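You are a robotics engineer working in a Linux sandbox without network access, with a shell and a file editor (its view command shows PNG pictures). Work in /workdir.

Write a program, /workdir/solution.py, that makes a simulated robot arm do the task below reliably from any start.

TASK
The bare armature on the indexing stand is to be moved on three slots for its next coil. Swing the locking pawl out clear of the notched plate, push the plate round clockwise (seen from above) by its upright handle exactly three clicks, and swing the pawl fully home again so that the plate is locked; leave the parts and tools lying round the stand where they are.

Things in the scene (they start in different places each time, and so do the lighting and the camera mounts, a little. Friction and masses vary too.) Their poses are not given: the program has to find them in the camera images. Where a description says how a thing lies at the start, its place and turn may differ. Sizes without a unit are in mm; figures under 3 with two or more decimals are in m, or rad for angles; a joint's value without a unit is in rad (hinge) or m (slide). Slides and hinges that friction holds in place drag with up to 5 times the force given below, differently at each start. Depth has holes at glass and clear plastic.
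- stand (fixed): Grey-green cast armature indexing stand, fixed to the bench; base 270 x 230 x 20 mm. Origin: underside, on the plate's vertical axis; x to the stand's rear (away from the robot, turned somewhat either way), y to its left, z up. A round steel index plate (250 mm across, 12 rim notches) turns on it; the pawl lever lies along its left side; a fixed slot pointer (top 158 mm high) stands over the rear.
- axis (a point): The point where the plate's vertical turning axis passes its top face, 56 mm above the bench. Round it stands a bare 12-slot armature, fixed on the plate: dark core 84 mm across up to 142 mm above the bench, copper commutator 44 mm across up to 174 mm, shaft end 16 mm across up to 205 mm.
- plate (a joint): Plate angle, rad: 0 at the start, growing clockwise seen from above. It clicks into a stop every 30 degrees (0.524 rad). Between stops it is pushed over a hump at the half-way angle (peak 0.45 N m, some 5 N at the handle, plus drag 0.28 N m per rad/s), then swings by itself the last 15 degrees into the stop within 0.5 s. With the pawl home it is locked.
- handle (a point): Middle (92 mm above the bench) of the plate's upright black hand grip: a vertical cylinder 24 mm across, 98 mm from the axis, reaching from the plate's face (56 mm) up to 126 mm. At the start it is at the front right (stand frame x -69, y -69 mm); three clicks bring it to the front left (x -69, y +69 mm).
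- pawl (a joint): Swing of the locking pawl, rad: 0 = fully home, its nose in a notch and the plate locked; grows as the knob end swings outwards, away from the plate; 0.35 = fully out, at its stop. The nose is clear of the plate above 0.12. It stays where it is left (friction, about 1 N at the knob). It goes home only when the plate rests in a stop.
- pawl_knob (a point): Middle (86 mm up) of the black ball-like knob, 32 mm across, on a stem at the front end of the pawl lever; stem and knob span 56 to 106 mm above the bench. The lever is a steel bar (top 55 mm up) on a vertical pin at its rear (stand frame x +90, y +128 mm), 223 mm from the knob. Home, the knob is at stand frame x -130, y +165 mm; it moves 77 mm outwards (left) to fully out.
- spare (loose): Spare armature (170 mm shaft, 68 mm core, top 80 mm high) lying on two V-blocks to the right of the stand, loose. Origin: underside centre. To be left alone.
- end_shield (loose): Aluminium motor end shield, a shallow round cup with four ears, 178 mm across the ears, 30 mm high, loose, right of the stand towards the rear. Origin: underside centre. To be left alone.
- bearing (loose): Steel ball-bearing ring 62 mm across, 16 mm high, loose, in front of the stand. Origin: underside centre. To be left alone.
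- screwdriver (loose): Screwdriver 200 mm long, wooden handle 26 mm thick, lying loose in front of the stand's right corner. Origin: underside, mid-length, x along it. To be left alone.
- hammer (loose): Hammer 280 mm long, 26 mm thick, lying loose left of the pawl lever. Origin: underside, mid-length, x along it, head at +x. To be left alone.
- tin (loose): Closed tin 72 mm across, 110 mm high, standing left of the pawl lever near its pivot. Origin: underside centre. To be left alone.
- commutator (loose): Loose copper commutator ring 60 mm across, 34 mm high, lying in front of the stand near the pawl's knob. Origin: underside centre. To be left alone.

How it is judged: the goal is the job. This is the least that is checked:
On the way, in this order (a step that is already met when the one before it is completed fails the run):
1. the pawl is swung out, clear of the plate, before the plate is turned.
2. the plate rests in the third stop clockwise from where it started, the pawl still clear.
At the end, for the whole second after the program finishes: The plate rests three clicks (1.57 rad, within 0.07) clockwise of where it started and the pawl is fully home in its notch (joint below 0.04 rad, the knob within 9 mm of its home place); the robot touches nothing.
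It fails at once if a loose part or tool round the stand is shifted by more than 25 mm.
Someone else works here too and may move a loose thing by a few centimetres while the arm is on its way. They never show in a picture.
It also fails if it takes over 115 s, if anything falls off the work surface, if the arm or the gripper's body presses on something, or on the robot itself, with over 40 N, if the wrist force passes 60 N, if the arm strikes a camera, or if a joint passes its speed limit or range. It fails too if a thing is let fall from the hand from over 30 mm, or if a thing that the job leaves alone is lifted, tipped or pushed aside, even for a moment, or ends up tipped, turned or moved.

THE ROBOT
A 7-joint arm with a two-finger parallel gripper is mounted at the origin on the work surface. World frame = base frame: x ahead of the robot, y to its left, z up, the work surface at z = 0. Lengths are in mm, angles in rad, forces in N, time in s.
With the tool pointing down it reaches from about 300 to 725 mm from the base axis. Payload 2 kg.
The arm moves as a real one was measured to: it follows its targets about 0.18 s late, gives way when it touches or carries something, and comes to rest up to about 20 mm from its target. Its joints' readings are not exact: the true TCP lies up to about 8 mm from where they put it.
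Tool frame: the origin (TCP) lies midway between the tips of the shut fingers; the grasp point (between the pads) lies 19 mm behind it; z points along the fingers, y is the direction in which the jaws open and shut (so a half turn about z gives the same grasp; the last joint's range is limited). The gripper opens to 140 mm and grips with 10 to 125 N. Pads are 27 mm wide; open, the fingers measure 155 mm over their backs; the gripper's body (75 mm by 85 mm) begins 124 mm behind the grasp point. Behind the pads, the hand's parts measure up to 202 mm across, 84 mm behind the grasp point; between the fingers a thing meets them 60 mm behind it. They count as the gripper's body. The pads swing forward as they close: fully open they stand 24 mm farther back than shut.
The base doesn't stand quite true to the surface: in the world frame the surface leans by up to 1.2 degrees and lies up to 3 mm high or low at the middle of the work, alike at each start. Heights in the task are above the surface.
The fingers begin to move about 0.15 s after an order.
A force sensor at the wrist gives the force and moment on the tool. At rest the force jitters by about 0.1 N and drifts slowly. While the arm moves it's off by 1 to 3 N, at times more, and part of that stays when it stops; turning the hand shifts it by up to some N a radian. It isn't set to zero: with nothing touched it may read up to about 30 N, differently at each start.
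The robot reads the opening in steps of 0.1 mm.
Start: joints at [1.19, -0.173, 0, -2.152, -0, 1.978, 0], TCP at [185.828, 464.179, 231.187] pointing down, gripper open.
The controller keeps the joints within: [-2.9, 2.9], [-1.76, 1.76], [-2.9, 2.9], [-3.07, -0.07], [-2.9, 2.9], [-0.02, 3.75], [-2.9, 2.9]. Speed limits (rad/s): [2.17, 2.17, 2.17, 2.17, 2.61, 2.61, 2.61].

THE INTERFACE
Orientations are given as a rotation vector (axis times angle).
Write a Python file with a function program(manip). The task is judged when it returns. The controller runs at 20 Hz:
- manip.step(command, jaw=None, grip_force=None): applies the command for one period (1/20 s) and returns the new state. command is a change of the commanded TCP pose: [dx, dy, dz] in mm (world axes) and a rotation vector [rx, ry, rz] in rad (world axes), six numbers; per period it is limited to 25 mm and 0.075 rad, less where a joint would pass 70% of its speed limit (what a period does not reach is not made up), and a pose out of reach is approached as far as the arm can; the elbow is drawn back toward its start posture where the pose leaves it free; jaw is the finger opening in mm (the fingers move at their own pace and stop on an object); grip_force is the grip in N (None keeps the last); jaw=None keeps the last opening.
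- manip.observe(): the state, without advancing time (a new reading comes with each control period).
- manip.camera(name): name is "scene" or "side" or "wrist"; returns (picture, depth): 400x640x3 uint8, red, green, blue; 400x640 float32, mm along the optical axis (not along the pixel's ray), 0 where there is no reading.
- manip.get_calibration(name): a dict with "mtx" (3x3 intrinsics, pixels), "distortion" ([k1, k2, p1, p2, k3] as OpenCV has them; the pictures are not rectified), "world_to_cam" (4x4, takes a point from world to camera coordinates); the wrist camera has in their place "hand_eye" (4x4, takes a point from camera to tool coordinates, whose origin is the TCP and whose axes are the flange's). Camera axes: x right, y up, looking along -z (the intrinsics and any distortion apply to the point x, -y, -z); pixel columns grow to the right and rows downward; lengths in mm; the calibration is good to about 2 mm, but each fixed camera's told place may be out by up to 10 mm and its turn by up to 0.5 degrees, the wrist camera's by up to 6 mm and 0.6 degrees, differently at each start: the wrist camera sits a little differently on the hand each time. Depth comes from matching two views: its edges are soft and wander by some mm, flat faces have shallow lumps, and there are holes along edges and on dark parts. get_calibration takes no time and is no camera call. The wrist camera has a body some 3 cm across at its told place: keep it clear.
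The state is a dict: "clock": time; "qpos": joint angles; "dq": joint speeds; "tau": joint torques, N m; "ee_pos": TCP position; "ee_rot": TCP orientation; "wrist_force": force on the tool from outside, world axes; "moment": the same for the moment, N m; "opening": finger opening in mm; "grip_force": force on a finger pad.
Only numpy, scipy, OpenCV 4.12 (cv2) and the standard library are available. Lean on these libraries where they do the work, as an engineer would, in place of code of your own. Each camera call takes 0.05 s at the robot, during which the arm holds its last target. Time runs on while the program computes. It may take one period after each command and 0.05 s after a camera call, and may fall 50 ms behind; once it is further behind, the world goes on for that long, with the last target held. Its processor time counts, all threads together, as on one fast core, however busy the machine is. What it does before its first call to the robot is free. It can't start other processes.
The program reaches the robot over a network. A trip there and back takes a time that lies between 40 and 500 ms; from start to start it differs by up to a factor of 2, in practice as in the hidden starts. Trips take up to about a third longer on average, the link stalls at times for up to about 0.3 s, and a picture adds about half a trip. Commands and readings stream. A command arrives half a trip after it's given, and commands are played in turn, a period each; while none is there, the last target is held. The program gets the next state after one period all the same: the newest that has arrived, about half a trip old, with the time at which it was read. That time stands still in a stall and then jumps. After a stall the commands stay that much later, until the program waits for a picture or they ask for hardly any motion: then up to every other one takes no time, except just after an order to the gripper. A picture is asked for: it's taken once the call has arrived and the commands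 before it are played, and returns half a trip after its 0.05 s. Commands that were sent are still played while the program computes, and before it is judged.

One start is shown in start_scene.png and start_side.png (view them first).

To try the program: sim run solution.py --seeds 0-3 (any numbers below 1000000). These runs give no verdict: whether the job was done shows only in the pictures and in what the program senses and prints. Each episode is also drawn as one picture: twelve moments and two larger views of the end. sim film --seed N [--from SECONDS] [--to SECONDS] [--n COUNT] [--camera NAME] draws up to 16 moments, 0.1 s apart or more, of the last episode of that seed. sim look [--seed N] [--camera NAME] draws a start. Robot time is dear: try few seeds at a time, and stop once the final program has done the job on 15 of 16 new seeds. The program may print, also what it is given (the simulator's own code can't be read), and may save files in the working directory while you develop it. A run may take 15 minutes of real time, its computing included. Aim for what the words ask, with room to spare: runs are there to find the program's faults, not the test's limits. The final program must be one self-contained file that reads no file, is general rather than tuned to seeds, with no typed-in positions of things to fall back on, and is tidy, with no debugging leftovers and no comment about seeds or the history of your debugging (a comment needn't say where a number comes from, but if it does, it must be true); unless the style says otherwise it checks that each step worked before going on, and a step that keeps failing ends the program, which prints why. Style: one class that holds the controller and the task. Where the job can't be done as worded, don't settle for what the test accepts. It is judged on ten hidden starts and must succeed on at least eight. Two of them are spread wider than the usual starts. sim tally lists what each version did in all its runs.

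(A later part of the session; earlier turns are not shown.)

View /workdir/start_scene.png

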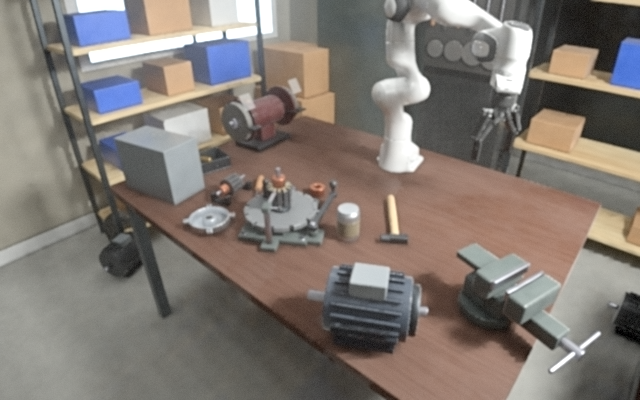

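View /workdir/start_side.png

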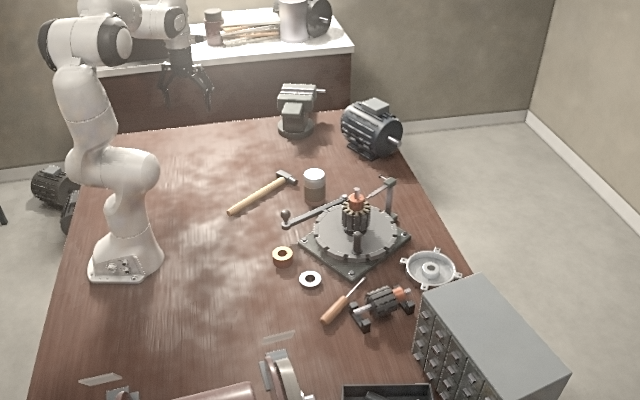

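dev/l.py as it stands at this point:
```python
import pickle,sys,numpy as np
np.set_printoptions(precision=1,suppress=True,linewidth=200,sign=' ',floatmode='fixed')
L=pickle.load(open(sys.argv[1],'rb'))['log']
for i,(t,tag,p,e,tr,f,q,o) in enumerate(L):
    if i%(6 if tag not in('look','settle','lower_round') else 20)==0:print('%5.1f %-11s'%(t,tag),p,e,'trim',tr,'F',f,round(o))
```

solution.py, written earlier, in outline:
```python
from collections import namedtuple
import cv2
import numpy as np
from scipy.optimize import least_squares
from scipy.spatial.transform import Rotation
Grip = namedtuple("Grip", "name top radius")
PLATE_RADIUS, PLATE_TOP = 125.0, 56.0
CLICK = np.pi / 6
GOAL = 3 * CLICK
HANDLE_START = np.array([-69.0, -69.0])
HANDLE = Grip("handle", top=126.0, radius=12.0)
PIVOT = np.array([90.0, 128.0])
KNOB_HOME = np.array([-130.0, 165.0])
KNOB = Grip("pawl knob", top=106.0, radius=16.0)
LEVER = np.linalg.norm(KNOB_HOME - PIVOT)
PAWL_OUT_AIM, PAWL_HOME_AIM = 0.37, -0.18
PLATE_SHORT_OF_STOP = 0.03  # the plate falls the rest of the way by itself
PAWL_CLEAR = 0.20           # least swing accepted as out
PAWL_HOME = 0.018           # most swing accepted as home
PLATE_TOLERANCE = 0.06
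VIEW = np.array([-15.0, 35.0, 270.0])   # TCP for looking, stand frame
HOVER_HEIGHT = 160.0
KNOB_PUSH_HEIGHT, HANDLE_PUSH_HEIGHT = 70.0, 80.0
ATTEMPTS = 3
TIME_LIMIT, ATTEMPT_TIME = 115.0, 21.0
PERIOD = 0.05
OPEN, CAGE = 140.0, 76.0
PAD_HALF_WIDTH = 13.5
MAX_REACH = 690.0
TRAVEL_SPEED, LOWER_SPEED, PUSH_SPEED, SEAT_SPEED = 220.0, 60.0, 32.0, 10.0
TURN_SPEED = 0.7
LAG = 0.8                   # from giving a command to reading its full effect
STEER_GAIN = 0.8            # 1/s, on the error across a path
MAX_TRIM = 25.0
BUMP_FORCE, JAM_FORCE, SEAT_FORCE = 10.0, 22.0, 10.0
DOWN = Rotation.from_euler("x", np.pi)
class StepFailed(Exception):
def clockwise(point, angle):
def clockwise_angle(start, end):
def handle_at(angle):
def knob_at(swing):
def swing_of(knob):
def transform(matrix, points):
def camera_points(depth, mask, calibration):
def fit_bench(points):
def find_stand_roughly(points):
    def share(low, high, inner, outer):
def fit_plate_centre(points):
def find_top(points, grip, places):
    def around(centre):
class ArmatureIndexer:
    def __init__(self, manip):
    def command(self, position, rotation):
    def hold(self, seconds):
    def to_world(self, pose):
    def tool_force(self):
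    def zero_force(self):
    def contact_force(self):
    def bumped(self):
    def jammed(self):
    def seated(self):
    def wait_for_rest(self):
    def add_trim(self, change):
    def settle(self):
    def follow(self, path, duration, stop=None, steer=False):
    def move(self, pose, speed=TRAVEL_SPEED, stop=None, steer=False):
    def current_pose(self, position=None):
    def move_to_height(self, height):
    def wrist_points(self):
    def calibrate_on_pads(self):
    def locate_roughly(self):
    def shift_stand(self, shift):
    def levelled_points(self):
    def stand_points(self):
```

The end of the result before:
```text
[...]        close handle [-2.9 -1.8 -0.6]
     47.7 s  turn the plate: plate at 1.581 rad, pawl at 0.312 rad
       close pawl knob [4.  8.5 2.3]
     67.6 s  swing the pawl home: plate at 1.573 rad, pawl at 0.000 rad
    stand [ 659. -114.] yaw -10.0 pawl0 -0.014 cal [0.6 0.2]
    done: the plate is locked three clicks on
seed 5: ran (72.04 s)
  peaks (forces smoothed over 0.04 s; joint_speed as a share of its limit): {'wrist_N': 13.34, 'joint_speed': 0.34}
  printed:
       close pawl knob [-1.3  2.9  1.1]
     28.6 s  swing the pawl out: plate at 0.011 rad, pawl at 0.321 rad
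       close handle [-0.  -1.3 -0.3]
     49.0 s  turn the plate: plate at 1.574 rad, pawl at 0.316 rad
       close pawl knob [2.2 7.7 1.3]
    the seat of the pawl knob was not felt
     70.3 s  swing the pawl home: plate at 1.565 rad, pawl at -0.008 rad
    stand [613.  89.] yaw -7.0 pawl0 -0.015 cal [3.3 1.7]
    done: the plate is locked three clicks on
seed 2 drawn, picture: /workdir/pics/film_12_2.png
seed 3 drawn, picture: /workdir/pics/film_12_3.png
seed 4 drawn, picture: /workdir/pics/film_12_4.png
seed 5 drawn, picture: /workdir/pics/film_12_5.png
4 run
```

```bash
cd /workdir; ls dev/log*; python3 dev/l.py dev/log_609_* | awk '$1>20' | grep -v look; python3 dev/l.py dev/log_613_89* | awk '$1>55'| grep -v look; python3 dev/l.py dev/log_671* | awk '$1>19'| grep -v look
cat > dev/k.py <<'E'
import sys;sys.path.insert(0,'.')
import pickle,glob
from solution import *
rows=[]
for f in sorted(glob.glob('dev/log_*'))[:4]:
    S=pickle.load(open(f,'rb'))['shots'];row=[]
    for i in(2,3,8):
        sc,st,stand=S[i]
        a=ArmatureIndexer.__new__(ArmatureIndexer);a.state=st;a.stand=stand.copy();a.wrist_points=lambda:(None,sc)
        p=a.stand_points();k=a.find_knob(p)
        q=p[np.hypot(*(p[:,:2]-k).T)<30]-np.r_[k,0]
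        im=np.zeros((300,600,3),np.uint8)
        for x,y,z in q:
            c=(0,255,255) if z>94 else (200,100,0)
            cv2.circle(im,(int(150-y*5),int(150-x*5)),1,c);cv2.circle(im,(int(450-y*5),int((110-z)*5)),1,c)
        cv2.circle(im,(150,150),80,(255,255,255));row.append(im)
    rows.append(np.hstack(row))
cv2.imwrite('dev/a.png',np.vstack(rows))
E
python3 dev/k.py
```

View /workdir/dev/a.png

```text
dev/log_609_-81.pkl
dev/log_613_89.pkl
dev/log_659_-114.pkl
dev/log_671_-41.pkl
 20.2 sweep       [-118.0  211.6   70.0] [-128.4  188.2   69.4] trim [ 6.7 -4.7 -0.4] F [-1.5  1.3 -1.0] 76
 20.6 sweep       [-114.2  220.4   70.0] [-126.0  191.9   69.1] trim [ 7.2 -4.8 -0.2] F [-2.1  3.3 -2.2] 76
 20.9 sweep       [-110.1  229.1   70.0] [-122.9  201.5   69.1] trim [ 7.3 -4.9 -0.0] F [-2.0  4.6 -2.2] 76
 21.1 sweep       [-105.6  237.5   70.0] [-120.7  207.8   69.0] trim [ 7.6 -5.1  0.2] F [-2.1  2.7 -2.6] 76
 21.4 sweep       [-100.7  245.8   70.0] [-116.1  218.9   69.0] trim [ 7.8 -5.2  0.4] F [-2.3  4.0 -2.0] 76
 21.8 sweep       [-95.5 253.8  70.0] [-111.9  228.0   68.9] trim [ 7.9 -5.3  0.6] F [-1.4  3.9 -2.1] 76
 22.0 sweep       [-91.2 260.0  70.0] [-107.9  235.8   68.9] trim [ 8.2 -5.5  0.9] F [-0.8  4.3 -2.6] 76
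 22.4             [-90.5 261.0  70.0] [-102.7  245.0   68.8] trim [ 8.3 -5.6  1.1] F [-1.3  3.3 -1.6] 76
 22.7             [-90.5 261.0  70.0] [-98.4 252.0  68.7] trim [ 8.3 -5.6  1.1] F [-1.7  3.5 -1.7] 76
 23.0             [-90.5 261.0  70.0] [-97.6 253.3  68.7] trim [ 8.3 -5.6  1.1] F [-2.2  3.5 -1.6] 76
 23.2 back_off    [-93.2 256.5  70.0] [-97.5 253.3  68.7] trim [ 8.3 -5.6  1.1] F [-1.9  3.2 -2.0] 76
 23.6 back_off    [-101.0  243.3   70.0] [-97.5 253.2  68.7] trim [ 8.3 -5.6  1.1] F [-2.2  3.0 -1.8] 76
 23.9 back_off    [-104.7  237.1   70.0] [-95.2 249.3  68.8] trim [ 8.3 -5.6  1.1] F [ 1.1 -0.1 -0.5] 76
 24.1 back_off    [-104.7  237.1   70.0] [-94.1 242.2  66.9] trim [ 8.3 -5.6  1.1] F [ 1.0 -0.9 -0.7] 76
 30.2 lower_round [-32.1   5.8 265.9] [-18.0  37.8 266.7] trim [ 0.0  0.0  0.0] F [-1.8 -0.5 -0.6] 140
 31.1 lower_round [-70.3 -67.6 253.7] [-46.3 -27.3 259.2] trim [ 0.0  0.0  0.0] F [-2.7 -0.7  0.1] 76
 32.1 settle      [-70.3 -67.6 160.0] [-70.1 -65.4 220.1] trim [ 0.0  0.0  0.0] F [-2.9 -3.0 -1.7] 76
 33.1 settle      [-70.3 -67.6 160.0] [-73.8 -66.2 157.3] trim [ 0.0  0.0  0.0] F [-2.7 -2.6 -0.6] 76
 34.1 settle      [-70.3 -67.6 160.0] [-73.8 -66.1 157.3] trim [ 0.0  0.0  0.0] F [-2.8 -2.4 -0.3] 76
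 35.9 lower_round [-69.7 -66.3 117.0] [-72.0 -64.1 147.7] trim [ 2.0 -1.3  0.0] F [ 0.7 -0.1 -0.0] 76
 36.9 lower_round [-70.3 -67.6  80.0] [-71.1 -67.3  92.9] trim [ 3.4 -1.9  0.0] F [ 0.7  0.0  0.4] 76
 37.2             [-70.7 -67.2  80.0] [-70.9 -67.8  81.0] trim [ 3.4 -1.8 -0.1] F [-0.9  0.6  0.0] 76
 37.5             [-75.1 -62.7  80.0] [-70.8 -67.8  80.7] trim [ 3.5 -1.8 -0.2] F [-0.4 -0.1 -0.3] 76
 37.6             [-81.5 -56.1  80.0] [-70.7 -67.7  80.7] trim [ 3.5 -1.7 -0.3] F [-0.7  0.2 -0.3] 76
 38.1             [-87.0 -50.3  80.0] [-72.8 -63.3  77.9] trim [ 3.4 -1.8 -0.2] F [-0.9  0.3 -0.7] 76
 38.4 sweep       [-88.6 -48.4  80.0] [-76.1 -58.7  74.7] trim [ 2.9 -2.1  0.6] F [-0.7  0.2 -0.7] 76
 38.6 sweep       [-91.6 -42.5  80.0] [-81.3 -54.0  74.7] trim [ 1.7 -2.5  1.9] F [-0.3 -0.3  0.2] 76
 39.0 sweep       [-95.2 -33.6  80.0] [-84.9 -52.1  76.1] trim [ 1.1 -2.7  3.1] F [-0.8  0.4 -0.0] 76
 39.3 sweep       [-98.0 -24.4  80.0] [-88.2 -49.1  77.0] trim [ 0.9 -2.8  3.9] F [-0.8  0.0  0.8] 76
 39.6 sweep       [-99.9 -15.0  80.0] [-89.3 -43.3  77.1] trim [ 0.8 -2.9  4.6] F [-1.4  3.3  1.9] 76
 39.9 sweep       [-100.8   -5.4   80.0] [-89.9 -37.2  76.9] trim [ 0.2 -3.0  5.3] F [-0.4  5.9  2.7] 76
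 40.2 sweep       [-100.9    4.2   80.0] [-91.3 -30.9  76.9] trim [-0.8 -3.3  6.0] F [-0.6  7.4  2.9] 76
 40.5 sweep       [-100.0   13.7   80.0] [-95.6 -19.8  77.0] trim [-1.8 -3.4  6.7] F [-1.5  1.8  0.7] 76
 40.8 sweep       [-98.3  23.2  80.0] [-96.3  -1.3  81.1] trim [-2.8 -3.4  7.0] F [ 0.0  1.0 -1.5] 76
 41.1 sweep       [-95.7  32.4  80.0] [-96.8   5.9  81.7] trim [-3.8 -3.2  6.6] F [-0.4  2.8  0.6] 76
 41.4 sweep       [-92.1  41.3  80.0] [-96.2  11.7  82.1] trim [-4.7 -3.0  6.2] F [ 2.0  5.8  1.4] 76
 41.7 sweep       [-87.8  49.9  80.0] [-95.0  17.9  82.5] trim [-5.7 -2.7  5.6] F [ 4.1  7.3  1.0] 76
 42.0 sweep       [-82.7  58.0  80.0] [-94.9  28.6  82.8] trim [-6.5 -2.3  5.0] F [ 2.6  4.2 -1.5] 76
 42.3 sweep       [-76.8  65.6  80.0] [-96.3  45.8  82.7] trim [-6.4 -2.4  4.3] F [ 1.6  2.3 -1.9] 76
 42.5 sweep       [-70.2  72.6  80.0] [-95.5  52.2  83.8] trim [-5.0 -3.4  3.6] F [ 1.7  2.5 -0.4] 76
 42.9 sweep       [-63.0  78.9  80.0] [-90.2  59.3  84.4] trim [-3.6 -4.5  2.6] F [ 1.4  4.7 -1.4] 76
 43.2 sweep       [-55.7  84.2  80.0] [-85.2  62.8  84.3] trim [-2.5 -5.5  1.6] F [ 2.5  6.8 -3.4] 76
 43.5             [-53.2  85.8  80.0] [-80.8  66.0  84.1] trim [-1.8 -6.2  0.6] F [ 2.1  7.2 -3.6] 76
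 43.8             [-53.2  85.8  80.0] [-75.7  70.9  83.8] trim [-1.8 -6.2  0.6] F [ 1.1  7.6 -4.8] 76
 44.1             [-53.2  85.8  80.0] [-70.1  78.2  82.4] trim [-1.8 -6.2  0.6] F [ 3.4  2.4 -0.5] 76
 44.3             [-53.2  85.8  80.0] [-64.7  79.9  79.9] trim [-1.8 -6.2  0.6] F [ 3.1  2.2 -0.2] 76
 44.7 back_off    [-57.0  81.8  80.0] [-63.8  79.5  79.9] trim [-1.8 -6.2  0.6] F [ 2.8  2.5 -0.2] 76
 45.0 back_off    [-68.6  69.5  80.0] [-63.8  79.6  79.9] trim [-1.8 -6.2  0.6] F [ 3.1  2.4 -0.0] 76
 45.2 back_off    [-75.5  62.2  80.0] [-63.5  77.7  79.9] trim [-1.8 -6.2  0.6] F [ 2.4  2.9 -0.3] 76
 45.5 back_off    [-75.7  61.9  80.0] [-64.6  71.3  78.4] trim [-1.8 -6.2  0.6] F [ 2.8  2.7  0.6] 76
 50.4 lower_round [-73.7 155.9 260.5] [-21.2  55.8 265.0] trim [ 0.0  0.0  0.0] F [ 1.5  3.4 -0.6] 76
 51.4 lower_round [-108.4  229.9  196.9] [-106.8  231.1  252.8] trim [ 0.0  0.0  0.0] F [ 2.0  2.0 -0.3] 76
 52.4 settle      [-108.4  229.9  160.0] [-111.9  230.9  157.1] trim [ 0.0  0.0  0.0] F [ 2.1  2.5 -0.0] 76
 53.4 settle      [-108.4  229.9  160.0] [-111.7  230.8  157.0] trim [ 0.0  0.0  0.0] F [ 2.1  2.3 -0.0] 76
 54.9 lower_round [-108.6  226.0  151.4] [-111.8  226.2  156.2] trim [ 0.6 -0.2  0.0] F [-0.3 -0.1  0.3] 76
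 55.9 lower_round [-108.5  228.8   92.3] [-110.7  227.4  129.2] trim [ 2.4 -0.8  0.0] F [-0.8  0.0 -1.0] 76
 57.1             [-109.8  227.3   70.0] [-109.2  230.1   70.2] trim [ 3.1 -1.1 -0.2] F [-0.4  1.2 -1.7] 76
 57.5             [-113.8  219.4   70.0] [-109.0  230.1   70.3] trim [ 3.2 -1.2 -0.2] F [-0.7  1.0 -1.7] 76
 57.7             [-117.6  212.1   70.0] [-108.8  228.8   69.9] trim [ 3.3 -1.3 -0.3] F [-0.2  0.9 -1.9] 76
 58.0 sweep       [-118.7  209.8   70.0] [-110.1  222.4   65.5] trim [ 3.0 -1.1  0.2] F [-0.4  1.4 -1.6] 76
 58.4 sweep       [-121.0  203.7   70.0] [-113.7  215.4   64.2] trim [ 2.4 -0.8  1.4] F [-0.7  1.1 -1.8] 76
 58.6 sweep       [-124.0  194.8   70.0] [-115.7  213.5   65.4] trim [ 1.9 -0.5  2.6] F [-0.4  0.9 -2.1] 76
 59.0 sweep       [-126.6  185.8   70.0] [-117.8  210.1   66.0] trim [ 1.7 -0.4  3.6] F [-0.5 -2.2  1.2] 76
 59.2 sweep       [-128.8  176.6   70.0] [-117.9  206.7   65.7] trim [ 1.4 -0.3  4.6] F [-0.5 -2.3  0.6] 76
 59.5 sweep       [-130.7  167.4   70.0] [-121.3  197.7   65.9] trim [ 1.0 -0.1  5.6] F [-1.1 -2.0  0.3] 76
 59.9 sweep       [-132.1  158.1   70.0] [-124.7  187.3   66.0] trim [ 0.7  0.1  6.6] F [-0.6 -1.4  1.1] 76
 60.2 sweep       [-133.2  148.8   70.0] [-127.4  177.5   66.2] trim [ 0.4  0.2  7.6] F [-1.0 -2.5  2.0] 76
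 60.5 sweep       [-133.6  143.5   70.0] [-129.5  168.6   67.3] trim [ 0.1  0.3  8.4] F [-0.1 -3.3  1.1] 76
 60.8 sweep       [-133.7  142.4   70.0] [-131.3  159.2   68.3] trim [-0.2  0.4  8.9] F [-0.4 -2.3  1.5] 76
 61.0 sweep       [-133.9  139.6   70.0] [-132.3  154.0   69.3] trim [-0.4  0.4  9.2] F [-1.0 -2.0  2.2] 76
 61.3 sweep       [-134.0  136.6   70.0] [-132.5  153.1   70.1] trim [-0.5  0.4  9.2] F [-0.6 -2.7  1.8] 76
 61.6 sweep       [-134.1  133.6   70.0] [-132.9  150.1   70.2] trim [-0.7  0.4  9.2] F [-0.5 -2.2  2.0] 76
 62.0 sweep       [-134.2  130.6   70.0] [-133.2  146.9   70.2] trim [-0.7  0.5  9.2] F [-0.6 -2.6  1.8] 76
 62.2 sweep       [-134.2  127.6   70.0] [-133.5  144.2   70.2] trim [-0.7  0.5  9.1] F [-0.2 -2.4  2.1] 76
 62.5 sweep       [-134.1  124.6   70.0] [-133.7  141.2   70.1] trim [-0.8  0.5  9.1] F [-0.7 -2.5  1.7] 76
 62.8 sweep       [-134.1  121.6   70.0] [-133.4  140.3   70.1] trim [-0.8  0.5  9.1] F [-0.9 -4.0  2.2] 76
 63.1 sweep       [-134.0  118.7   70.0] [-132.7  140.1   70.0] trim [-1.0  0.5  9.0] F [-0.9 -5.4  1.9] 76
 63.5 sweep       [-133.8  115.7   70.0] [-132.0  140.0   69.9] trim [-1.3  0.6  9.0] F [-0.8 -7.0  2.5] 76
 63.7 sweep       [-133.6  112.7   70.0] [-131.6  139.9   69.8] trim [-1.7  0.7  9.1] F [-0.7 -8.1  2.9] 76
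 64.0 sweep       [-133.4  109.7   70.0] [-131.0  139.8   69.7] trim [-2.3  0.8  9.1] F [-0.4 -9.2  3.7] 76
 64.3 back_off    [-133.2  108.8   70.0] [-130.5  139.7   69.5] trim [-2.8  0.9  9.2] F [ -0.4 -10.8   4.5] 76
 64.7 back_off    [-133.2  120.9   70.0] [-129.9  139.7   69.4] trim [-2.8  0.9  9.2] F [  0.2 -11.9   4.8] 76
 64.9 back_off    [-133.0  138.4   70.0] [-129.7  139.8   69.3] trim [-2.8  0.9  9.2] F [  0.5 -10.6   4.6] 76
 65.2 back_off    [-132.9  153.7   70.0] [-129.8  140.4   69.4] trim [-2.8  0.9  9.2] F [ 1.1 -4.4  2.8] 76
 65.6 back_off    [-132.9  157.4   70.0] [-131.2  145.4   72.8] trim [-2.8  0.9  9.2] F [-3.0  1.2 -1.7] 76
 55.7 lower_round [-108.3  229.2   98.1] [-111.2  225.3  140.4] trim [ 1.8 -0.4  0.1] F [-0.4  0.3 -0.3] 76
 56.7 lower_round [-107.6  231.5   70.0] [-108.4  230.0   80.1] trim [ 2.6 -0.3  0.1] F [-0.8 -0.6  0.3] 76
 56.8             [-107.7  231.4   70.0] [-108.2  230.4   75.2] trim [ 2.6 -0.3  0.1] F [-0.4  1.1 -0.8] 76
 57.1             [-110.2  226.7   70.0] [-107.8  230.8   69.7] trim [ 2.6 -0.3 -0.2] F [-0.5  0.9 -0.2] 76
 57.3             [-114.5  218.3   70.0] [-107.6  230.8   69.7] trim [ 2.6 -0.2 -0.2] F [-0.5  0.8  0.2] 76
 57.7             [-117.5  212.6   70.0] [-107.6  228.1   66.9] trim [ 2.5 -0.2 -0.0] F [-0.7  0.4  0.2] 76
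 58.0 sweep       [-118.5  210.2   70.0] [-110.0  221.8   63.5] trim [ 1.9  0.2  1.2] F [ 0.3  0.8  0.2] 76
 58.3 sweep       [-121.4  202.5   70.0] [-113.6  216.1   64.9] trim [ 1.4  0.4  2.2] F [-0.3  1.3  0.3] 76
 58.5 sweep       [-124.4  193.5   70.0] [-115.4  214.5   65.8] trim [ 1.0  0.6  3.1] F [-0.3  0.6  1.2] 76
 58.8 sweep       [-127.0  184.4   70.0] [-118.0  211.3   66.3] trim [ 0.9  0.7  4.1] F [-0.4 -0.4  0.5] 76
 59.1 sweep       [-129.1  175.2   70.0] [-120.2  204.8   66.2] trim [ 0.8  0.7  5.0] F [-0.1 -0.4  1.3] 76
 59.5 sweep       [-130.9  166.0   70.0] [-124.0  194.6   66.6] trim [ 0.8  0.7  5.7] F [-1.6 -0.0  2.2] 76
 59.7 sweep       [-132.3  156.6   70.0] [-126.5  186.6   67.6] trim [ 0.8  0.7  6.4] F [-1.8  0.3  1.3] 76
 60.0 sweep       [-133.3  147.4   70.0] [-129.0  176.8   68.4] trim [ 0.8  0.7  6.9] F [-2.8  1.7  1.8] 76
 60.4 sweep       [-133.6  143.3   70.0] [-131.0  167.3   69.3] trim [ 0.9  0.7  7.2] F [-3.0  1.8  1.4] 76
 60.7 sweep       [-133.7  142.0   70.0] [-132.4  159.4   69.4] trim [ 0.7  0.7  7.3] F [-3.2  1.4  1.4] 76
 61.0 sweep       [-133.9  139.1   70.0] [-133.5  152.0   70.1] trim [ 0.8  0.7  7.4] F [-4.5  2.2  1.6] 76
 61.3 sweep       [-134.0  136.1   70.0] [-133.4  151.0   70.5] trim [ 0.9  0.7  7.3] F [-3.7  1.9  1.3] 76
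 61.5 sweep       [-134.1  133.1   70.0] [-133.5  149.8   70.5] trim [ 0.9  0.7  7.2] F [-4.4  1.6  1.4] 76
 61.9 sweep       [-134.2  130.1   70.0] [-134.0  145.3   70.5] trim [ 1.0  0.6  7.1] F [-4.2  1.9  1.6] 76
 62.2 sweep       [-134.2  127.1   70.0] [-134.3  142.5   70.5] trim [ 1.1  0.6  7.0] F [-5.4  1.7  1.8] 76
 62.5 sweep       [-134.1  124.1   70.0] [-134.5  139.5   70.5] trim [ 1.3  0.6  6.9] F [-5.4  1.6  1.0] 76
 62.7 sweep       [-134.1  121.1   70.0] [-134.3  138.2   70.5] trim [ 1.4  0.6  6.7] F [-5.1  0.9  1.3] 76
 63.0 sweep       [-134.0  118.2   70.0] [-133.6  138.1   70.4] trim [ 1.4  0.6  6.6] F [-5.4  0.2  1.6] 76
 63.3 sweep       [-133.8  115.2   70.0] [-133.1  137.9   70.3] trim [ 1.3  0.6  6.6] F [-6.0 -1.2  1.6] 76
 63.7 sweep       [-133.6  112.2   70.0] [-132.3  137.8   70.1] trim [ 1.0  0.6  6.5] F [-6.2 -2.2  2.7] 76
 64.0 sweep       [-133.4  109.2   70.0] [-131.9  137.8   70.0] trim [ 0.6  0.7  6.5] F [-6.3 -3.8  2.7] 76
 64.3 sweep       [-133.1  106.2   70.0] [-131.3  137.7   69.8] trim [ 0.0  0.8  6.5] F [-6.3 -4.7  3.6] 76
 64.6 sweep       [-132.8  103.6   70.0] [-130.7  137.7   69.6] trim [-0.7  0.9  6.6] F [-6.4 -5.9  3.3] 76
 64.8 back_off    [-132.8  104.1   70.0] [-130.3  137.7   69.5] trim [-1.3  1.0  6.6] F [-6.0 -6.8  4.2] 76
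 65.2 back_off    [-133.0  116.1   70.0] [-129.7  137.7   69.3] trim [-1.3  1.0  6.6] F [-5.5 -7.7  4.4] 76
 65.5 back_off    [-133.2  133.5   70.0] [-129.6  137.8   69.3] trim [-1.3  1.0  6.6] F [-5.1 -7.7  4.8] 76
 65.8 back_off    [-133.4  149.8   70.0] [-129.8  138.2   69.3] trim [-1.3  1.0  6.6] F [-3.0 -3.4  4.5] 76
 66.1 back_off    [-133.5  155.3   70.0] [-130.4  139.0   69.4] trim [-1.3  1.0  6.6] F [-5.6  3.7  0.2] 76
 19.1 sweep       [-112.2  224.8   70.0] [-121.3  195.7   69.7] trim [ 2.5 -3.6 -1.5] F [ 1.5  3.9  1.1] 76
 19.4 sweep       [-107.9  233.3   70.0] [-118.2  205.0   69.8] trim [ 1.9 -3.6 -1.4] F [ 2.5  4.4  0.9] 76
 19.7 sweep       [-103.2  241.7   70.0] [-114.9  213.3   69.8] trim [ 1.4 -3.6 -1.4] F [ 3.6  3.7  1.1] 76
 20.0 sweep       [-98.2 249.8  70.0] [-110.9  221.9   69.9] trim [ 0.9 -3.6 -1.4] F [ 2.5  3.2  0.1] 76
 20.3 sweep       [-92.9 257.6  70.0] [-106.5  230.5   69.9] trim [ 0.4 -3.6 -1.4] F [ 2.2  3.1  0.1] 76
 20.6 sweep       [-90.5 261.0  70.0] [-102.0  238.4   70.0] trim [-0.3 -3.5 -1.4] F [ 2.7  3.1  0.0] 76
 20.9             [-90.5 261.0  70.0] [-97.7 245.6  70.1] trim [-0.4 -3.5 -1.4] F [ 3.0  2.9 -1.7] 76
 21.2             [-90.5 261.0  70.0] [-96.4 247.9  70.1] trim [-0.4 -3.5 -1.4] F [ 2.5  2.9 -1.0] 76
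 21.5 back_off    [-91.0 260.0  70.0] [-96.3 248.2  70.1] trim [-0.4 -3.5 -1.4] F [ 2.7  3.2 -0.8] 76
 21.8 back_off    [-97.1 249.8  70.0] [-96.0 248.9  70.2] trim [-0.4 -3.5 -1.4] F [ 2.8  3.3 -1.1] 76
 22.1 back_off    [-104.8  236.8   70.0] [-96.0 248.6  70.2] trim [-0.4 -3.5 -1.4] F [ 1.5  0.4 -0.5] 76
 22.4 back_off    [-106.7  233.7   70.0] [-97.8 243.7  68.9] trim [-0.4 -3.5 -1.4] F [ 0.4 -1.4 -0.4] 76
 28.8 lower_round [-46.0 -22.1 262.3] [-22.1  23.2 267.3] trim [ 0.0  0.0  0.0] F [-1.5 -0.4  0.8] 76
 29.8 lower_round [-70.2 -67.7 218.1] [-72.5 -63.3 255.0] trim [ 0.0  0.0  0.0] F [-2.5  1.2  1.1] 76
 30.8 settle      [-70.2 -67.7 160.0] [-72.4 -65.1 155.6] trim [ 0.0  0.0  0.0] F [-2.4  1.4  0.1] 76
 32.3 lower_round [-69.4 -67.3 129.4] [-69.8 -64.7 155.7] trim [ 1.1 -1.1  0.0] F [ 0.2  0.3 -0.1] 76
 33.3 lower_round [-70.2 -67.7  80.0] [-71.3 -66.8  98.4] trim [ 2.8 -2.0  0.0] F [-0.6  0.2  0.0] 76
 33.9             [-71.6 -66.4  80.0] [-71.1 -67.4  79.7] trim [ 2.9 -2.0  0.1] F [-0.4 -0.7 -0.6] 76
 34.2             [-77.1 -60.6  80.0] [-70.9 -67.2  79.7] trim [ 2.9 -1.9  0.1] F [-0.5 -0.6 -0.9] 76
 34.5             [-83.5 -54.0  80.0] [-71.6 -65.5  77.2] trim [ 2.9 -1.9  0.4] F [-0.1 -0.3 -1.1] 76
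 34.8             [-87.9 -49.4  80.0] [-75.5 -60.8  74.0] trim [ 2.8 -2.1  1.4] F [-0.6 -0.1 -0.4] 76
 35.0 sweep       [-89.2 -47.2  80.0] [-80.5 -55.7  75.4] trim [ 2.4 -2.6  2.7] F [-0.1 -1.0 -0.7] 76
 35.4 sweep       [-92.9 -39.7  80.0] [-84.8 -51.9  77.0] trim [ 2.0 -3.1  3.7] F [-0.4 -0.2 -1.0] 76
 35.7 sweep       [-96.2 -30.7  80.0] [-88.0 -49.7  77.9] trim [ 1.8 -3.4  4.3] F [ 0.2  0.7 -1.4] 76
 35.9 sweep       [-98.7 -21.4  80.0] [-90.1 -46.4  78.5] trim [ 1.9 -3.2  4.7] F [ 1.4  0.2  0.0] 76
 36.2 sweep       [-100.3  -11.9   80.0] [-90.3 -40.7  78.1] trim [ 1.8 -3.3  5.1] F [ 0.7  2.9  0.8] 76
 36.6 sweep       [-101.0   -2.3   80.0] [-91.0 -34.1  78.0] trim [ 1.3 -3.8  5.6] F [-0.2  4.1  1.6] 76
 36.9 sweep       [-100.7    7.3   80.0] [-93.4 -26.1  78.1] trim [ 0.6 -4.5  6.0] F [-1.1  2.9  1.4] 76
 37.2 sweep       [-99.6  16.8  80.0] [-97.3  -8.6  79.7] trim [ 0.2 -4.7  6.3] F [ 1.6 -0.8 -0.2] 76
 37.5 sweep       [-97.5  26.2  80.0] [-98.4   3.1  81.5] trim [-0.5 -5.0  6.1] F [ 1.8  0.3 -1.6] 76
 37.7 sweep       [-94.6  35.3  80.0] [-97.8   7.4  81.7] trim [-1.1 -5.2  5.7] F [ 1.9  1.5  0.1] 76
 38.0 sweep       [-90.8  44.2  80.0] [-95.3  12.4  81.5] trim [-2.0 -5.5  5.3] F [ 2.7  3.2 -0.1] 76
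 38.4 sweep       [-86.2  52.6  80.0] [-92.6  19.8  81.5] trim [-3.1 -5.8  5.0] F [ 2.1  2.9  0.1] 76
 38.7 sweep       [-80.8  60.6  80.0] [-90.8  31.1  81.7] trim [-4.5 -6.0  4.5] F [ 1.3  0.6 -2.3] 76
 39.0 sweep       [-74.7  68.0  80.0] [-87.0  49.7  80.0] trim [-5.2 -6.0  4.3] F [ 2.0 -2.3 -1.5] 76
 39.3 sweep       [-67.9  74.8  80.0] [-84.2  55.8  79.9] trim [-5.3 -5.9  4.3] F [ 4.5 -1.2  0.1] 76
 39.5 sweep       [-60.5  80.9  80.0] [-80.9  59.6  80.3] trim [-5.3 -5.9  4.3] F [ 4.5  0.1  0.5] 76
 39.9 sweep       [-54.2  85.2  80.0] [-77.3  63.5  80.7] trim [-5.5 -5.9  4.2] F [ 5.1  0.9  1.6] 76
 40.2             [-53.2  85.8  80.0] [-73.1  69.6  81.5] trim [-5.6 -5.8  4.0] F [ 5.5  1.4  1.4] 76
 40.5             [-53.2  85.8  80.0] [-67.5  79.6  82.3] trim [-5.6 -5.8  4.0] F [ 2.8 -3.7 -0.7] 76
 40.8             [-53.2  85.8  80.0] [-65.1  84.9  82.5] trim [-5.6 -5.8  4.0] F [ 2.3 -4.1 -0.7] 76
 41.1 back_off    [-57.0  81.8  80.0] [-65.1  84.9  82.5] trim [-5.6 -5.8  4.0] F [ 2.3 -3.7 -1.0] 76
 41.4 back_off    [-68.2  69.9  80.0] [-65.1  84.9  82.5] trim [-5.6 -5.8  4.0] F [ 2.8 -3.8 -0.8] 76
 41.7 back_off    [-73.5  64.3  80.0] [-67.8  78.1  82.5] trim [-5.6 -5.8  4.0] F [ 1.4 -3.3 -0.0] 76
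 41.9 back_off    [-73.5  64.3  80.0] [-72.9  66.4  82.3] trim [-5.6 -5.8  4.0] F [ 3.1 -3.5 -1.6] 76
 46.7 lower_round [-79.0 165.3 259.7] [-23.7  61.8 262.3] trim [ 0.0  0.0  0.0] F [ 1.7 -1.5  2.2] 76
 47.7 lower_round [-109.1  228.6  187.7] [-107.7  226.5  253.4] trim [ 0.0  0.0  0.0] F [ 2.4 -3.2 -1.5] 76
 48.7 settle      [-109.1  228.6  160.0] [-112.1  228.6  158.0] trim [ 0.0  0.0  0.0] F [ 2.2 -3.5 -1.0] 76
 49.7 settle      [-109.1  228.6  160.0] [-111.9  229.6  158.2] trim [ 0.0  0.0  0.0] F [ 2.7 -3.0 -0.9] 76
 51.3 lower_round [-109.7  226.9  147.0] [-112.4  228.4  155.4] trim [ 0.7 -0.1  0.0] F [ 0.1  0.3 -0.3] 76
 52.2 lower_round [-109.3  228.2   88.9] [-110.9  228.8  123.2] trim [ 2.5 -0.6  0.0] F [ 0.0  0.1 -0.5] 76
 53.4             [-111.0  224.9   70.0] [-109.4  229.5   71.1] trim [ 3.2 -1.0 -0.2] F [ 0.6 -0.2 -0.2] 76
 53.7             [-115.1  216.7   70.0] [-109.4  229.0   71.1] trim [ 3.4 -1.0 -0.5] F [ 0.5 -0.1 -0.4] 76
 54.1             [-118.5  210.0   70.0] [-111.0  223.5   70.2] trim [ 3.4 -1.0 -0.7] F [ 0.2  0.1  0.0] 76
 54.3 sweep       [-119.5  207.9   70.0] [-113.7  217.4   68.3] trim [ 3.1 -1.0 -0.6] F [ 0.9 -1.3 -0.3] 76
 54.6 sweep       [-122.0  200.9   70.0] [-115.3  213.8   67.2] trim [ 2.7 -1.0 -0.0] F [ 0.5 -0.5 -0.5] 76
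 55.0 sweep       [-124.9  191.9   70.0] [-116.3  211.3   66.7] trim [ 2.3 -1.0  0.7] F [ 1.0 -0.4 -0.4] 76
 55.2 sweep       [-127.4  182.8   70.0] [-116.2  208.9   66.5] trim [ 1.9 -1.0  1.4] F [ 0.8 -4.1  0.7] 76
 55.5 sweep       [-129.5  173.6   70.0] [-117.5  202.3   66.4] trim [ 1.0 -1.0  2.2] F [-0.2 -5.1  0.5] 76
 55.9 sweep       [-131.2  164.4   70.0] [-121.0  192.2   66.3] trim [ 0.1 -1.1  3.0] F [ 0.2 -4.7  0.6] 76
 56.1 sweep       [-132.5  155.0   70.0] [-123.7  183.0   66.3] trim [-0.7 -1.2  3.9] F [ 0.4 -4.3  1.9] 76
 56.4 sweep       [-133.4  146.2   70.0] [-125.5  175.7   66.2] trim [-1.6 -1.3  4.8] F [ 0.5 -3.9  1.4] 76
 56.7 sweep       [-133.7  143.2   70.0] [-128.0  164.5   66.2] trim [-2.3 -1.5  5.7] F [ 2.8 -3.5  3.7] 76
 57.0 sweep       [-133.8  141.6   70.0] [-129.5  156.9   66.3] trim [-3.2 -1.8  6.6] F [ 2.5 -3.1  3.1] 76
 57.4 sweep       [-133.9  138.6   70.0] [-129.7  155.4   66.6] trim [-3.9 -2.0  7.4] F [ 2.1 -4.2  3.6] 76
 57.7 sweep       [-134.0  135.6   70.0] [-130.3  152.6   67.0] trim [-4.6 -2.2  8.2] F [ 2.0 -3.3  4.0] 76
 57.9 sweep       [-134.1  132.6   70.0] [-131.0  149.4   67.4] trim [-5.2 -2.4  8.9] F [ 2.3 -3.5  3.6] 76
 58.3 sweep       [-134.2  129.6   70.0] [-131.7  146.1   68.0] trim [-5.7 -2.6  9.4] F [ 2.0 -4.0  3.9] 76
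 58.5 sweep       [-134.2  126.6   70.0] [-131.8  145.1   68.2] trim [-6.1 -2.7  9.9] F [ 4.0 -5.1  4.8] 76
 58.8 sweep       [-134.1  123.6   70.0] [-131.6  145.0   68.5] trim [-6.5 -2.8 10.2] F [ 5.0 -7.1  5.9] 76
 59.1 sweep       [-134.1  120.7   70.0] [-131.2  144.8   68.6] trim [-7.0 -3.0 10.6] F [ 5.7 -7.7  6.6] 76
 59.4 sweep       [-133.9  117.7   70.0] [-130.9  144.7   68.7] trim [-7.5 -3.2 10.9] F [ 6.4 -8.6  6.8] 76
 59.8 sweep       [-133.8  114.7   70.0] [-130.6  144.6   68.7] trim [-8.2 -3.4 11.2] F [ 6.9 -9.5  8.0] 76
 60.0 back_off    [-133.6  113.8   70.0] [-130.3  144.6   68.8] trim [-8.6 -3.5 11.4] F [  7.4 -10.0   8.2] 76
 60.3 back_off    [-133.3  125.8   70.0] [-130.0  144.5   68.9] trim [-8.6 -3.5 11.4] F [  8.3 -11.1   9.8] 76
 60.6 back_off    [-132.7  143.3   70.0] [-129.8  144.8   68.9] trim [-8.6 -3.5 11.4] F [ 5.8 -7.6  6.2] 76
 60.9 back_off    [-132.3  158.6   70.0] [-130.0  145.5   69.8] trim [-8.6 -3.5 11.4] F [ 1.1 -0.8  1.6] 76
 61.2 back_off    [-132.2  162.3   70.0] [-132.4  149.5   75.6] trim [-8.6 -3.5 11.4] F [-0.6  1.6 -0.1] 76
Traceback (most recent call last):
  File "/workdir/dev/k.py", line 10, in <module>
    p=a.stand_points();k=a.find_knob(p)
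  File "/workdir/solution.py", line 345, in stand_points
    centre = fit_plate_centre(points)
  File "/workdir/solution.py", line 135, in fit_plate_centre
    raise StepFailed("the armature is not in view")
solution.StepFailed: the armature is not in view
```

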